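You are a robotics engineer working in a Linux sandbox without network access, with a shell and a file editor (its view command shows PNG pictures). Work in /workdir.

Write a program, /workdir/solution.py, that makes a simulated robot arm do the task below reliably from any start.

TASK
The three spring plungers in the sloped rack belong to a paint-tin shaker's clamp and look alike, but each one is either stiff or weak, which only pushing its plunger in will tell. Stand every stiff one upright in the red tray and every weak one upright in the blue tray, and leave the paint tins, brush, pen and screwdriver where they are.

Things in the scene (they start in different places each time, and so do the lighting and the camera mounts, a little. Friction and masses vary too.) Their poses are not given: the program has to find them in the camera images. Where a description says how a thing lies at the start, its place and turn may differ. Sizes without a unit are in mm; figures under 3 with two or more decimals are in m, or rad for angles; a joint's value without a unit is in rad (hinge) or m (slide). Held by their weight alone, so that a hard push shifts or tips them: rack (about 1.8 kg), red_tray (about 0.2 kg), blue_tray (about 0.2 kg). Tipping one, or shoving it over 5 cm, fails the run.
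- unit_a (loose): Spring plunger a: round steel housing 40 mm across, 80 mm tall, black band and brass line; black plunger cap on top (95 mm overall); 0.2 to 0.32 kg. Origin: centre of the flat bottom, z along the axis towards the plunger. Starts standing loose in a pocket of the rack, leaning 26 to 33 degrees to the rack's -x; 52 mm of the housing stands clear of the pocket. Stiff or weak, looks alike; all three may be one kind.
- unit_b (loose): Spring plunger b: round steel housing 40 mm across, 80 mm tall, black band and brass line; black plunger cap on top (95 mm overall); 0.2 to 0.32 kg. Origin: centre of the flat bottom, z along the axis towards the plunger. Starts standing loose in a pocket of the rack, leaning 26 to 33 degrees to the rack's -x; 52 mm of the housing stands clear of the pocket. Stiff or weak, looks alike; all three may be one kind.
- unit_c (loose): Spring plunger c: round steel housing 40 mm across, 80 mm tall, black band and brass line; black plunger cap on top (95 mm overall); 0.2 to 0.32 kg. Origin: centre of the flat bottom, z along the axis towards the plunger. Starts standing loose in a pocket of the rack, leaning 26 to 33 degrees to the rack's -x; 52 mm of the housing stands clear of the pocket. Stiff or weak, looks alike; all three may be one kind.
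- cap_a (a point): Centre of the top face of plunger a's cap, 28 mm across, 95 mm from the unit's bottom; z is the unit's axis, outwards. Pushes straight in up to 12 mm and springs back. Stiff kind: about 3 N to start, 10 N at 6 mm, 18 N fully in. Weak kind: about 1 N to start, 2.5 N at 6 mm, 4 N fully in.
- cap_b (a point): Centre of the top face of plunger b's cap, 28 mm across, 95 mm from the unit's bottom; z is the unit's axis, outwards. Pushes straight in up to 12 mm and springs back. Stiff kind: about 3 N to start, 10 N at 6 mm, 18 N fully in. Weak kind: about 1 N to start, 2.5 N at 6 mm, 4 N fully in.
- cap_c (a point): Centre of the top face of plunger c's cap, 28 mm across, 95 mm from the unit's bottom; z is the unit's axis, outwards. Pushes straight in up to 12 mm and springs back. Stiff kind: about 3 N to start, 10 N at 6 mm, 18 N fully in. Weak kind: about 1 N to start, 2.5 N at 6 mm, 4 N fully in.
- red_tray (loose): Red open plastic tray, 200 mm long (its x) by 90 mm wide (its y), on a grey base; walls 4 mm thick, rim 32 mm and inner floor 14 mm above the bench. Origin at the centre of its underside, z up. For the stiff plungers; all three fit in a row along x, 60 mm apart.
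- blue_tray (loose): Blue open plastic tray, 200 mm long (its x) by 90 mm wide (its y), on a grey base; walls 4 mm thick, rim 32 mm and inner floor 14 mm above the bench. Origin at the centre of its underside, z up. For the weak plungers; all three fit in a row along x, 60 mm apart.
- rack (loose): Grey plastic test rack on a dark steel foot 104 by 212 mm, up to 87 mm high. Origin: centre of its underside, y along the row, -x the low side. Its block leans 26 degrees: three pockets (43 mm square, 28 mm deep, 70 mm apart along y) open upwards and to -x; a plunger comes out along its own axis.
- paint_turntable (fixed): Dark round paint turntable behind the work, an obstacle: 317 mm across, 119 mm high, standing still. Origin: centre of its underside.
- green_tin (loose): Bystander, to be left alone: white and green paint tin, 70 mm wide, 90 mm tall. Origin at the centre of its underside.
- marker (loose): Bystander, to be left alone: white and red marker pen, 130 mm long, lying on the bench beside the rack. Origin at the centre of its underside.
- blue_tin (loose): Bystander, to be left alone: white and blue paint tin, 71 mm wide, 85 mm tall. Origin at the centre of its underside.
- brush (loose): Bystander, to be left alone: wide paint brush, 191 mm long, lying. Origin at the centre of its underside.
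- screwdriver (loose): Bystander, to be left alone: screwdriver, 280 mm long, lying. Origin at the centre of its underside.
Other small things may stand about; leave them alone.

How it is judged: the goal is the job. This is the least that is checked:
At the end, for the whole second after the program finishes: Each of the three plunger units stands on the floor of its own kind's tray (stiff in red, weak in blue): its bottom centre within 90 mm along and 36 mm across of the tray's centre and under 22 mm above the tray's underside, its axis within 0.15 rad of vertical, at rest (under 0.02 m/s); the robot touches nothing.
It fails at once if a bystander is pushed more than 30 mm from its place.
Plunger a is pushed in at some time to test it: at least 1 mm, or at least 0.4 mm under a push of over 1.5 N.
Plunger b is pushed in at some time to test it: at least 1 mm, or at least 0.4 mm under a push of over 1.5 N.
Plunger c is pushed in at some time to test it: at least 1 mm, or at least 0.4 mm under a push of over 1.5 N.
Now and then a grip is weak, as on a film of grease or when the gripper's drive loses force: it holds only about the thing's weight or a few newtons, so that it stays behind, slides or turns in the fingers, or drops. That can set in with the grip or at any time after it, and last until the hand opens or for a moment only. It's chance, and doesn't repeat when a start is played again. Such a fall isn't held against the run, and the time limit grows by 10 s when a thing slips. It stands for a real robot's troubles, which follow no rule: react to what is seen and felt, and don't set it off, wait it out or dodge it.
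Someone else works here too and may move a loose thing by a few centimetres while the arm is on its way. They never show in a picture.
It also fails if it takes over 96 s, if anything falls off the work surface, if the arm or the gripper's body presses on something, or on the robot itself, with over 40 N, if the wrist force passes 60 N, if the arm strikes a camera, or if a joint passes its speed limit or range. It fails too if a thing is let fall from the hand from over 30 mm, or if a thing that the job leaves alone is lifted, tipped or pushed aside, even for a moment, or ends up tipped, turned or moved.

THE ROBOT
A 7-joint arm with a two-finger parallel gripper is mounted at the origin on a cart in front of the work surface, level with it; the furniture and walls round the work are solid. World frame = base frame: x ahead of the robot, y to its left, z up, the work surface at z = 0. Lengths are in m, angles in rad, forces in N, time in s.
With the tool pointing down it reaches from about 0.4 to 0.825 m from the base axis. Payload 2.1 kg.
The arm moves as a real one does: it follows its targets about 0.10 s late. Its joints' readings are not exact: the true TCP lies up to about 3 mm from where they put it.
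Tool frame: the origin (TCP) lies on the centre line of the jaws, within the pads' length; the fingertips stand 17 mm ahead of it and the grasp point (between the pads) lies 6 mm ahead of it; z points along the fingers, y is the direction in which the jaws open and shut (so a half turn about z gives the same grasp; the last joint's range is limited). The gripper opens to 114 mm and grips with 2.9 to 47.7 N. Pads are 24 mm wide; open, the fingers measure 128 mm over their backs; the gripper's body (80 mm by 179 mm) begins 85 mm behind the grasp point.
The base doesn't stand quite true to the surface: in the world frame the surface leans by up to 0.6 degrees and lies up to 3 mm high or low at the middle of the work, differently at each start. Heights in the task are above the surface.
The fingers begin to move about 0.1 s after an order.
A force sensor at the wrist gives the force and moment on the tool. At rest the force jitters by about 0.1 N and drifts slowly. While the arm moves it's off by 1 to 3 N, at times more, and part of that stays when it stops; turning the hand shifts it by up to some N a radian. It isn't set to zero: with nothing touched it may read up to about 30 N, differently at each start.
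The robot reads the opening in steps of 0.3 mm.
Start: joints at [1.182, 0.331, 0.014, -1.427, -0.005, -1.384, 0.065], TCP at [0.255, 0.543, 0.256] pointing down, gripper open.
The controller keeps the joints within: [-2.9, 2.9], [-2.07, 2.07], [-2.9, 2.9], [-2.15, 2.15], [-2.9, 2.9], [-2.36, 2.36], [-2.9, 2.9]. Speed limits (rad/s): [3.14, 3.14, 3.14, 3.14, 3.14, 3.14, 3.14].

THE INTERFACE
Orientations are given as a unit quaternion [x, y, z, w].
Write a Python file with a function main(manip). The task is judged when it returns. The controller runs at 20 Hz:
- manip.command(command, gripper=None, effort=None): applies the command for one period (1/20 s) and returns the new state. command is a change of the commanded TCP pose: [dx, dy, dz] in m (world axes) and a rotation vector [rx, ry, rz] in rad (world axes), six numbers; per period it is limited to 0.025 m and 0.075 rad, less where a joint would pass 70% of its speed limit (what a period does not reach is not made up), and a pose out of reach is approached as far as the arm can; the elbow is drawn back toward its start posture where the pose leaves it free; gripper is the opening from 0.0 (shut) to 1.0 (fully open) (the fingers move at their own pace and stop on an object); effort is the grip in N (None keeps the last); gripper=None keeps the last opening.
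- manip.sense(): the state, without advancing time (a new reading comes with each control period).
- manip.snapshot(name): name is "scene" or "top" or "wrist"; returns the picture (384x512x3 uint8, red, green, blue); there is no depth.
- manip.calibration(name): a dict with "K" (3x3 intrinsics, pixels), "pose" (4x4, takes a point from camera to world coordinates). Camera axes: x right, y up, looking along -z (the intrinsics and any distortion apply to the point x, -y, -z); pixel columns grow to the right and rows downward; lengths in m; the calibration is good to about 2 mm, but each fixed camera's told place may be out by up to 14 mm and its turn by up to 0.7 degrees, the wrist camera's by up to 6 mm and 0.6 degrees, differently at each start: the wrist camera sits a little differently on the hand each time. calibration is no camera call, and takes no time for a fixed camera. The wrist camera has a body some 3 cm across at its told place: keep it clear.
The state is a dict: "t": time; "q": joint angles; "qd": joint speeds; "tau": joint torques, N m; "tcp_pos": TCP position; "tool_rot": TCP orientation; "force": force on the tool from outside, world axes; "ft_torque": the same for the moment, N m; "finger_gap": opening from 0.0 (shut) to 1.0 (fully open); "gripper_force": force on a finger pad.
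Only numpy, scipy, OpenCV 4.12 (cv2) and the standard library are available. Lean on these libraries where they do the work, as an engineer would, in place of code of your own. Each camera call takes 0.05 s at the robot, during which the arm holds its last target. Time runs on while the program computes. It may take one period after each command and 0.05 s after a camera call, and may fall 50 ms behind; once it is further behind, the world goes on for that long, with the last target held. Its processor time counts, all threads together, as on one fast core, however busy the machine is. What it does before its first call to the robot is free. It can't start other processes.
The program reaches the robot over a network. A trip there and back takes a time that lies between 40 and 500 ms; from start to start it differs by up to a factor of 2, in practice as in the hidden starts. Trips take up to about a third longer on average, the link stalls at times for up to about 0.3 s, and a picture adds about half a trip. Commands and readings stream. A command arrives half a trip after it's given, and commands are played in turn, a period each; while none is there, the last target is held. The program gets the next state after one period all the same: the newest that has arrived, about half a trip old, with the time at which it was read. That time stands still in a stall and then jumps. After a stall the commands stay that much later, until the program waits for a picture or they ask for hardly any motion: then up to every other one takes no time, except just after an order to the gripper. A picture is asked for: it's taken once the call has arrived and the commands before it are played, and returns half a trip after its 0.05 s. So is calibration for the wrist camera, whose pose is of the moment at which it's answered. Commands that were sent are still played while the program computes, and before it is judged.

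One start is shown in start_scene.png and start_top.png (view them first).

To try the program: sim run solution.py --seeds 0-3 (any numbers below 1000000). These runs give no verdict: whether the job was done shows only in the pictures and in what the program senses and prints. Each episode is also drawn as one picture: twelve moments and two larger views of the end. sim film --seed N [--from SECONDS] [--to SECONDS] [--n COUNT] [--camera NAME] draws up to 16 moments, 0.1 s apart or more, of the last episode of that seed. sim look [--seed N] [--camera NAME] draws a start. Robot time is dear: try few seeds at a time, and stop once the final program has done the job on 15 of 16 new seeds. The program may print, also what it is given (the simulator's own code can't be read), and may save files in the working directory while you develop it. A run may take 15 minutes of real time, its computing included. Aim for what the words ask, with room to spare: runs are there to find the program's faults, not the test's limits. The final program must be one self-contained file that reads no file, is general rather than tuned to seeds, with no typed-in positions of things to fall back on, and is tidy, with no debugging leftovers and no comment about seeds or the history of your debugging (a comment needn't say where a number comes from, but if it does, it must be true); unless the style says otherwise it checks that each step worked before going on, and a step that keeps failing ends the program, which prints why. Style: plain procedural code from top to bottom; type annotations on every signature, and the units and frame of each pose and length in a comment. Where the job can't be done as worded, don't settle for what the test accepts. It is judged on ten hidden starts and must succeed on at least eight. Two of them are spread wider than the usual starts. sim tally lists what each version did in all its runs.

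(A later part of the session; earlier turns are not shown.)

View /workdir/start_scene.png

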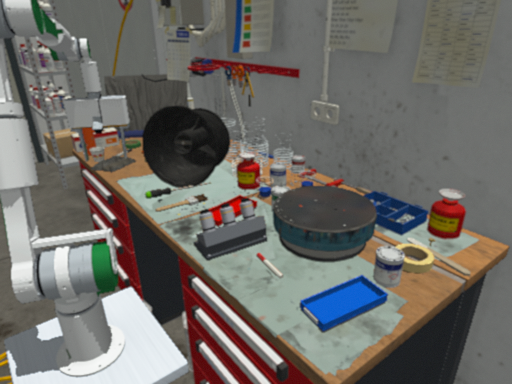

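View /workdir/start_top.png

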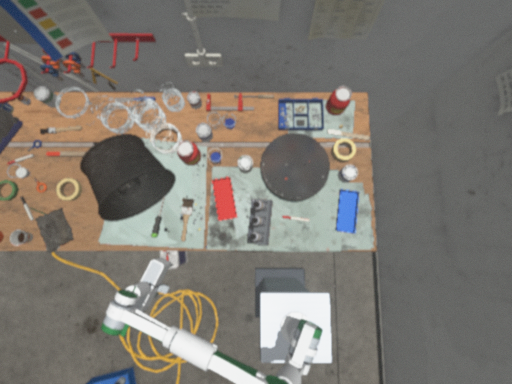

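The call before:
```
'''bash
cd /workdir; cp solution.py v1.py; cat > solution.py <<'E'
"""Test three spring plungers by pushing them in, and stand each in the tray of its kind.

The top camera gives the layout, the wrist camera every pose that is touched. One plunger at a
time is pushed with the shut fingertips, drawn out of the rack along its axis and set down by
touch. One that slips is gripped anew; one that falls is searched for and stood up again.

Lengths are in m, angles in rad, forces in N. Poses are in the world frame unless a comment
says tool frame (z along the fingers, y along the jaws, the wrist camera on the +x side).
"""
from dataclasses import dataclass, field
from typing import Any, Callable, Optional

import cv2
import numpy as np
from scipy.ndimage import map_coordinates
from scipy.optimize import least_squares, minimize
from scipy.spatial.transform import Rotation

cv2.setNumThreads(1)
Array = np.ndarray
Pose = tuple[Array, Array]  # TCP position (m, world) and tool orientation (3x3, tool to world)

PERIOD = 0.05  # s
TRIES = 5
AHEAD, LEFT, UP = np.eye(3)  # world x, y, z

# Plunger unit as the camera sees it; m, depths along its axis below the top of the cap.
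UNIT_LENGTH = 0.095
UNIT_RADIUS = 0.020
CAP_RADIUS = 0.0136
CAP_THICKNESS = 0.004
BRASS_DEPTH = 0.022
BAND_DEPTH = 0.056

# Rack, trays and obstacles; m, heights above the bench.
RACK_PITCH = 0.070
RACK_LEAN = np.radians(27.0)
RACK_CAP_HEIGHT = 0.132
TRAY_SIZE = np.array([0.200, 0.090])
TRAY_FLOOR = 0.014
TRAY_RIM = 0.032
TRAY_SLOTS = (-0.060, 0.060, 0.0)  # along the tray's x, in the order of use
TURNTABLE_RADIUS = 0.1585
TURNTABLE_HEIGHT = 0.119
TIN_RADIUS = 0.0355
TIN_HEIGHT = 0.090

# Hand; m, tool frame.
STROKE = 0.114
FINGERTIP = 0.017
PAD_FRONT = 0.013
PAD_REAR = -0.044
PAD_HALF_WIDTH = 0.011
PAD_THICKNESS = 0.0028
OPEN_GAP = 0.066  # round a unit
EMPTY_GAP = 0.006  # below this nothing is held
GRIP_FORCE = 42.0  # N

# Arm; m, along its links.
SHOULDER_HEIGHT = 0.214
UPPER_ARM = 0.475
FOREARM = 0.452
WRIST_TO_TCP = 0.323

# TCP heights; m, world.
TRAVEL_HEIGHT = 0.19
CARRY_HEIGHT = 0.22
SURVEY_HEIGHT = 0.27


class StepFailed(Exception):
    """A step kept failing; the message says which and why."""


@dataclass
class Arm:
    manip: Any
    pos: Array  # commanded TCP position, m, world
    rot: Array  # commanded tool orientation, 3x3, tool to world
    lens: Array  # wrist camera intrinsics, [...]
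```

View /workdir/m.png

```text
wrist camera shift [1.3 3.3 0.9] mm, contrast 0.045
    fallen [0.95, 0.86, 0.79, 0.5] [(array([0.491, 0.412, 0.044]), array([ 0.07, -0.98,  0.2 ]), 0.99), (array([0.491, 0.412, 0.044]), array([ 0.07, -0.97,  0.22]), 1.0), (array([0.492, 0.411, 0.049]), array([ 0.1 , -0.88,  0.47]), 0.64), (array([0.491, 0.412, 0.044]), array([ 0.07, -0.98,  0.21]), 1.0)]
8 Unit(cap=array([0.4907, 0.4119, 0.0441]), axis=array([ 0.0697, -0.9732,  0.219 ])) 0.5166771411895752
    fallen [0.96, 0.78, 0.71, 0.63] [(array([ 0.523, -0.237,  0.072]), array([ 0.25, -0.72,  0.64]), 0.83), (array([ 0.523, -0.237,  0.072]), array([ 0.25, -0.72,  0.64]), 0.83), (array([ 0.523, -0.237,  0.072]), array([ 0.25, -0.72,  0.64]), 0.83), (array([ 0.523, -0.237,  0.072]), array([ 0.25, -0.72,  0.64]), 0.83)]
14 Unit(cap=array([ 0.5228, -0.2373,  0.0723]), axis=array([ 0.2525, -0.7236,  0.6424])) 0.4233698844909668
    fallen [0.98, 0.95, 0.56, 0.55] [(array([0.5  , 0.416, 0.055]), array([ 0.08, -0.92,  0.38]), 0.75), (array([0.5  , 0.416, 0.055]), array([ 0.08, -0.91,  0.41]), 0.73), (array([0.5  , 0.416, 0.055]), array([ 0.08, -0.91,  0.42]), 0.72), (array([0.5  , 0.416, 0.055]), array([ 0.08, -0.92,  0.38]), 0.75)]
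20 Unit(cap=array([0.5003, 0.416 , 0.0549]), axis=array([ 0.0762, -0.9221,  0.3795])) 0.4561126232147217
    fallen [0.99, 0.72, 0.55, 0.53] [(array([ 0.523, -0.237,  0.072]), array([ 0.25, -0.74,  0.62]), 0.88), (array([ 0.523, -0.237,  0.072]), array([ 0.25, -0.74,  0.62]), 0.88), (array([ 0.523, -0.237,  0.072]), array([ 0.26, -0.74,  0.62]), 0.88), (array([ 0.523, -0.237,  0.072]), array([ 0.26, -0.75,  0.62]), 0.88)]
23 Unit(cap=array([ 0.5233, -0.2374,  0.0724]), axis=array([ 0.2542, -0.7425,  0.6197])) 0.4050109386444092
    fallen [0.96, 0.86, 0.79, 0.6] [(array([ 0.523, -0.243,  0.06 ]), array([ 0.25, -0.8 ,  0.54]), 0.95), (array([ 0.524, -0.241,  0.065]), array([ 0.26, -0.76,  0.59]), 0.91), (array([ 0.524, -0.241,  0.065]), array([ 0.26, -0.77,  0.59]), 0.91), (array([ 0.523, -0.243,  0.06 ]), array([ 0.25, -0.8 ,  0.54]), 0.95)]
24 Unit(cap=array([ 0.5227, -0.2429,  0.0604]), axis=array([ 0.2518, -0.801 ,  0.5431])) 0.4559926986694336
    fallen [0.04, 0.03, 0.03, 0.03] []
25 None 0.10543203353881836
    fallen [1.0, 0.85, 0.57, 0.52] [(array([0.502, 0.416, 0.061]), array([ 0.1 , -0.92,  0.38]), 0.73), (array([0.502, 0.416, 0.062]), array([ 0.1 , -0.92,  0.39]), 0.7), (array([0.502, 0.416, 0.062]), array([ 0.1 , -0.92,  0.39]), 0.68), (array([0.502, 0.416, 0.062]), array([ 0.1 , -0.92,  0.38]), 0.73)]
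26 Unit(cap=array([0.5015, 0.4162, 0.0613]), axis=array([ 0.0978, -0.9205,  0.3784])) 0.4695768356323242
    fallen [0.37, 0.27, 0.26, 0.22] [(array([0.492, 0.27 , 0.13 ]), array([-0.09,  0.41,  0.91]), 0.96), (array([0.492, 0.27 , 0.13 ]), array([-0.09,  0.41,  0.91]), 0.96), (array([0.492, 0.27 , 0.131]), array([-0.09,  0.41,  0.91]), 0.96), (array([0.56 , 0.289, 0.131]), array([-0.11,  0.41,  0.91]), 0.95)]
4 Unit(cap=array([0.4922, 0.27  , 0.1304]), axis=array([-0.0935,  0.4084,  0.908 ])) 0.4367799758911133
rack [0.548 0.3   0.132] [0.97 0.26 0.  ] 0.42
red tray at [ 0.514 -0.234  0.   ], yaw 0.10, share 0.90
blue tray at [0.49  0.468 0.   ], yaw -0.10, share 0.84
    unit [0.4923 0.27   0.1307] [-0.093  0.408  0.908] 0.94
    unit [0.4923 0.27   0.1307] [-0.094  0.409  0.908] 0.96
    unit [0.5597 0.2893 0.1316] [-0.106  0.41   0.906] 0.95
    unit [0.6267 0.3081 0.1312] [-0.107  0.41   0.906] 0.95
True 0.19315814971923828
0.06291818618774414
(np.float64(11.35), -0.06, array([-0.1045, -0.9945,  0.    ])) 0.02202749252319336
    fallen [0.95, 0.86, 0.79, 0.5] [(array([0.491, 0.412, 0.044]), array([ 0.07, -0.98,  0.2 ]), 0.99), (array([0.491, 0.412, 0.044]), array([ 0.07, -0.97,  0.22]), 1.0), (array([0.492, 0.411, 0.049]), array([ 0.1 , -0.88,  0.47]), 0.64), (array([0.491, 0.412, 0.044]), array([ 0.07, -0.98,  0.21]), 1.0)]
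(Unit(cap=array([-0.0333,  0.    , -0.0223]), axis=array([-0.7071,  0.    , -0.7071])), array([0.9974, 0.0714, 0.    ]), np.True_) 0.061359405517578125
    fallen [0.95, 0.86, 0.79, 0.5] [(array([0.491, 0.412, 0.044]), array([ 0.07, -0.98,  0.2 ]), 0.99), (array([0.491, 0.412, 0.044]), array([ 0.07, -0.97,  0.22]), 1.0), (array([0.492, 0.411, 0.049]), array([ 0.1 , -0.88,  0.47]), 0.64), (array([0.491, 0.412, 0.044]), array([ 0.07, -0.98,  0.21]), 1.0)]
(Unit(cap=array([-0.0421,  0.    , -0.0083]), axis=array([-0.866,  0.   , -0.5  ])), array([0.9974, 0.0714, 0.    ]), np.False_) 0.07190394401550293
    fallen [0.96, 0.78, 0.71, 0.63] [(array([ 0.523, -0.237,  0.072]), array([ 0.25, -0.72,  0.64]), 0.83), (array([ 0.523, -0.237,  0.072]), array([ 0.25, -0.72,  0.64]), 0.83), (array([ 0.523, -0.237,  0.072]), array([ 0.25, -0.72,  0.64]), 0.83), (array([ 0.523, -0.237,  0.072]), array([ 0.25, -0.72,  0.64]), 0.83)]
(Unit(cap=array([ 0.011 ,  0.    , -0.0301]), axis=array([ 0.2588,  0.    , -0.9659])), array([-0.9442, -0.3295,  0.    ]), np.True_) 0.2340836524963379
    fallen [0.96, 0.78, 0.71, 0.63] [(array([ 0.523, -0.237,  0.072]), array([ 0.25, -0.72,  0.64]), 0.83), (array([ 0.523, -0.237,  0.072]), array([ 0.25, -0.72,  0.64]), 0.83), (array([ 0.523, -0.237,  0.072]), array([ 0.25, -0.72,  0.64]), 0.83), (array([ 0.523, -0.237,  0.072]), array([ 0.25, -0.72,  0.64]), 0.83)]
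(Unit(cap=array([ 0.0225,  0.    , -0.034 ]), axis=array([ 0.5  ,  0.   , -0.866])), array([-0.9442, -0.3295,  0.    ]), np.False_) 0.21615147590637207
  held [  1.3  -0.6 -36.5] [ 0.017 -0.007 -1.   ] 0.83 (0.0, np.float64(0.0)) t 11.4583
Unit(cap=array([ 0.0013, -0.0006, -0.0365]), axis=array([ 0.0166, -0.0065, -0.9998]))
1.0
wrist camera shift [ 2.1 -2.5  1.5] mm, contrast 0.059
  held [ -1.5  -0.2 -29.8] [ 0.021  0.008 -1.   ] 0.94 (0.0, np.float64(0.0)) t 10.8333
  tray moved [0. 0.] -0.60 share -0.00
  held [ -1.5  -0.1 -29.7] [ 0.022  0.01  -1.   ] 0.93 (0.0, np.float64(0.0)) t 13.2833
  tray moved [0. 0.] 0.03 share 0.74
  held [ -1.6  -0.1 -29.7] [ 0.021  0.01  -1.   ] 0.94 (0.0, np.float64(0.0)) t 14.475
  tray moved [ 0. -5.] 0.03 share 0.67
[ WARN:0@7.913] global loadsave.cpp:1063 imwrite_ Unsupported depth image for selected encoder is fallbacked to CV_8U.
```

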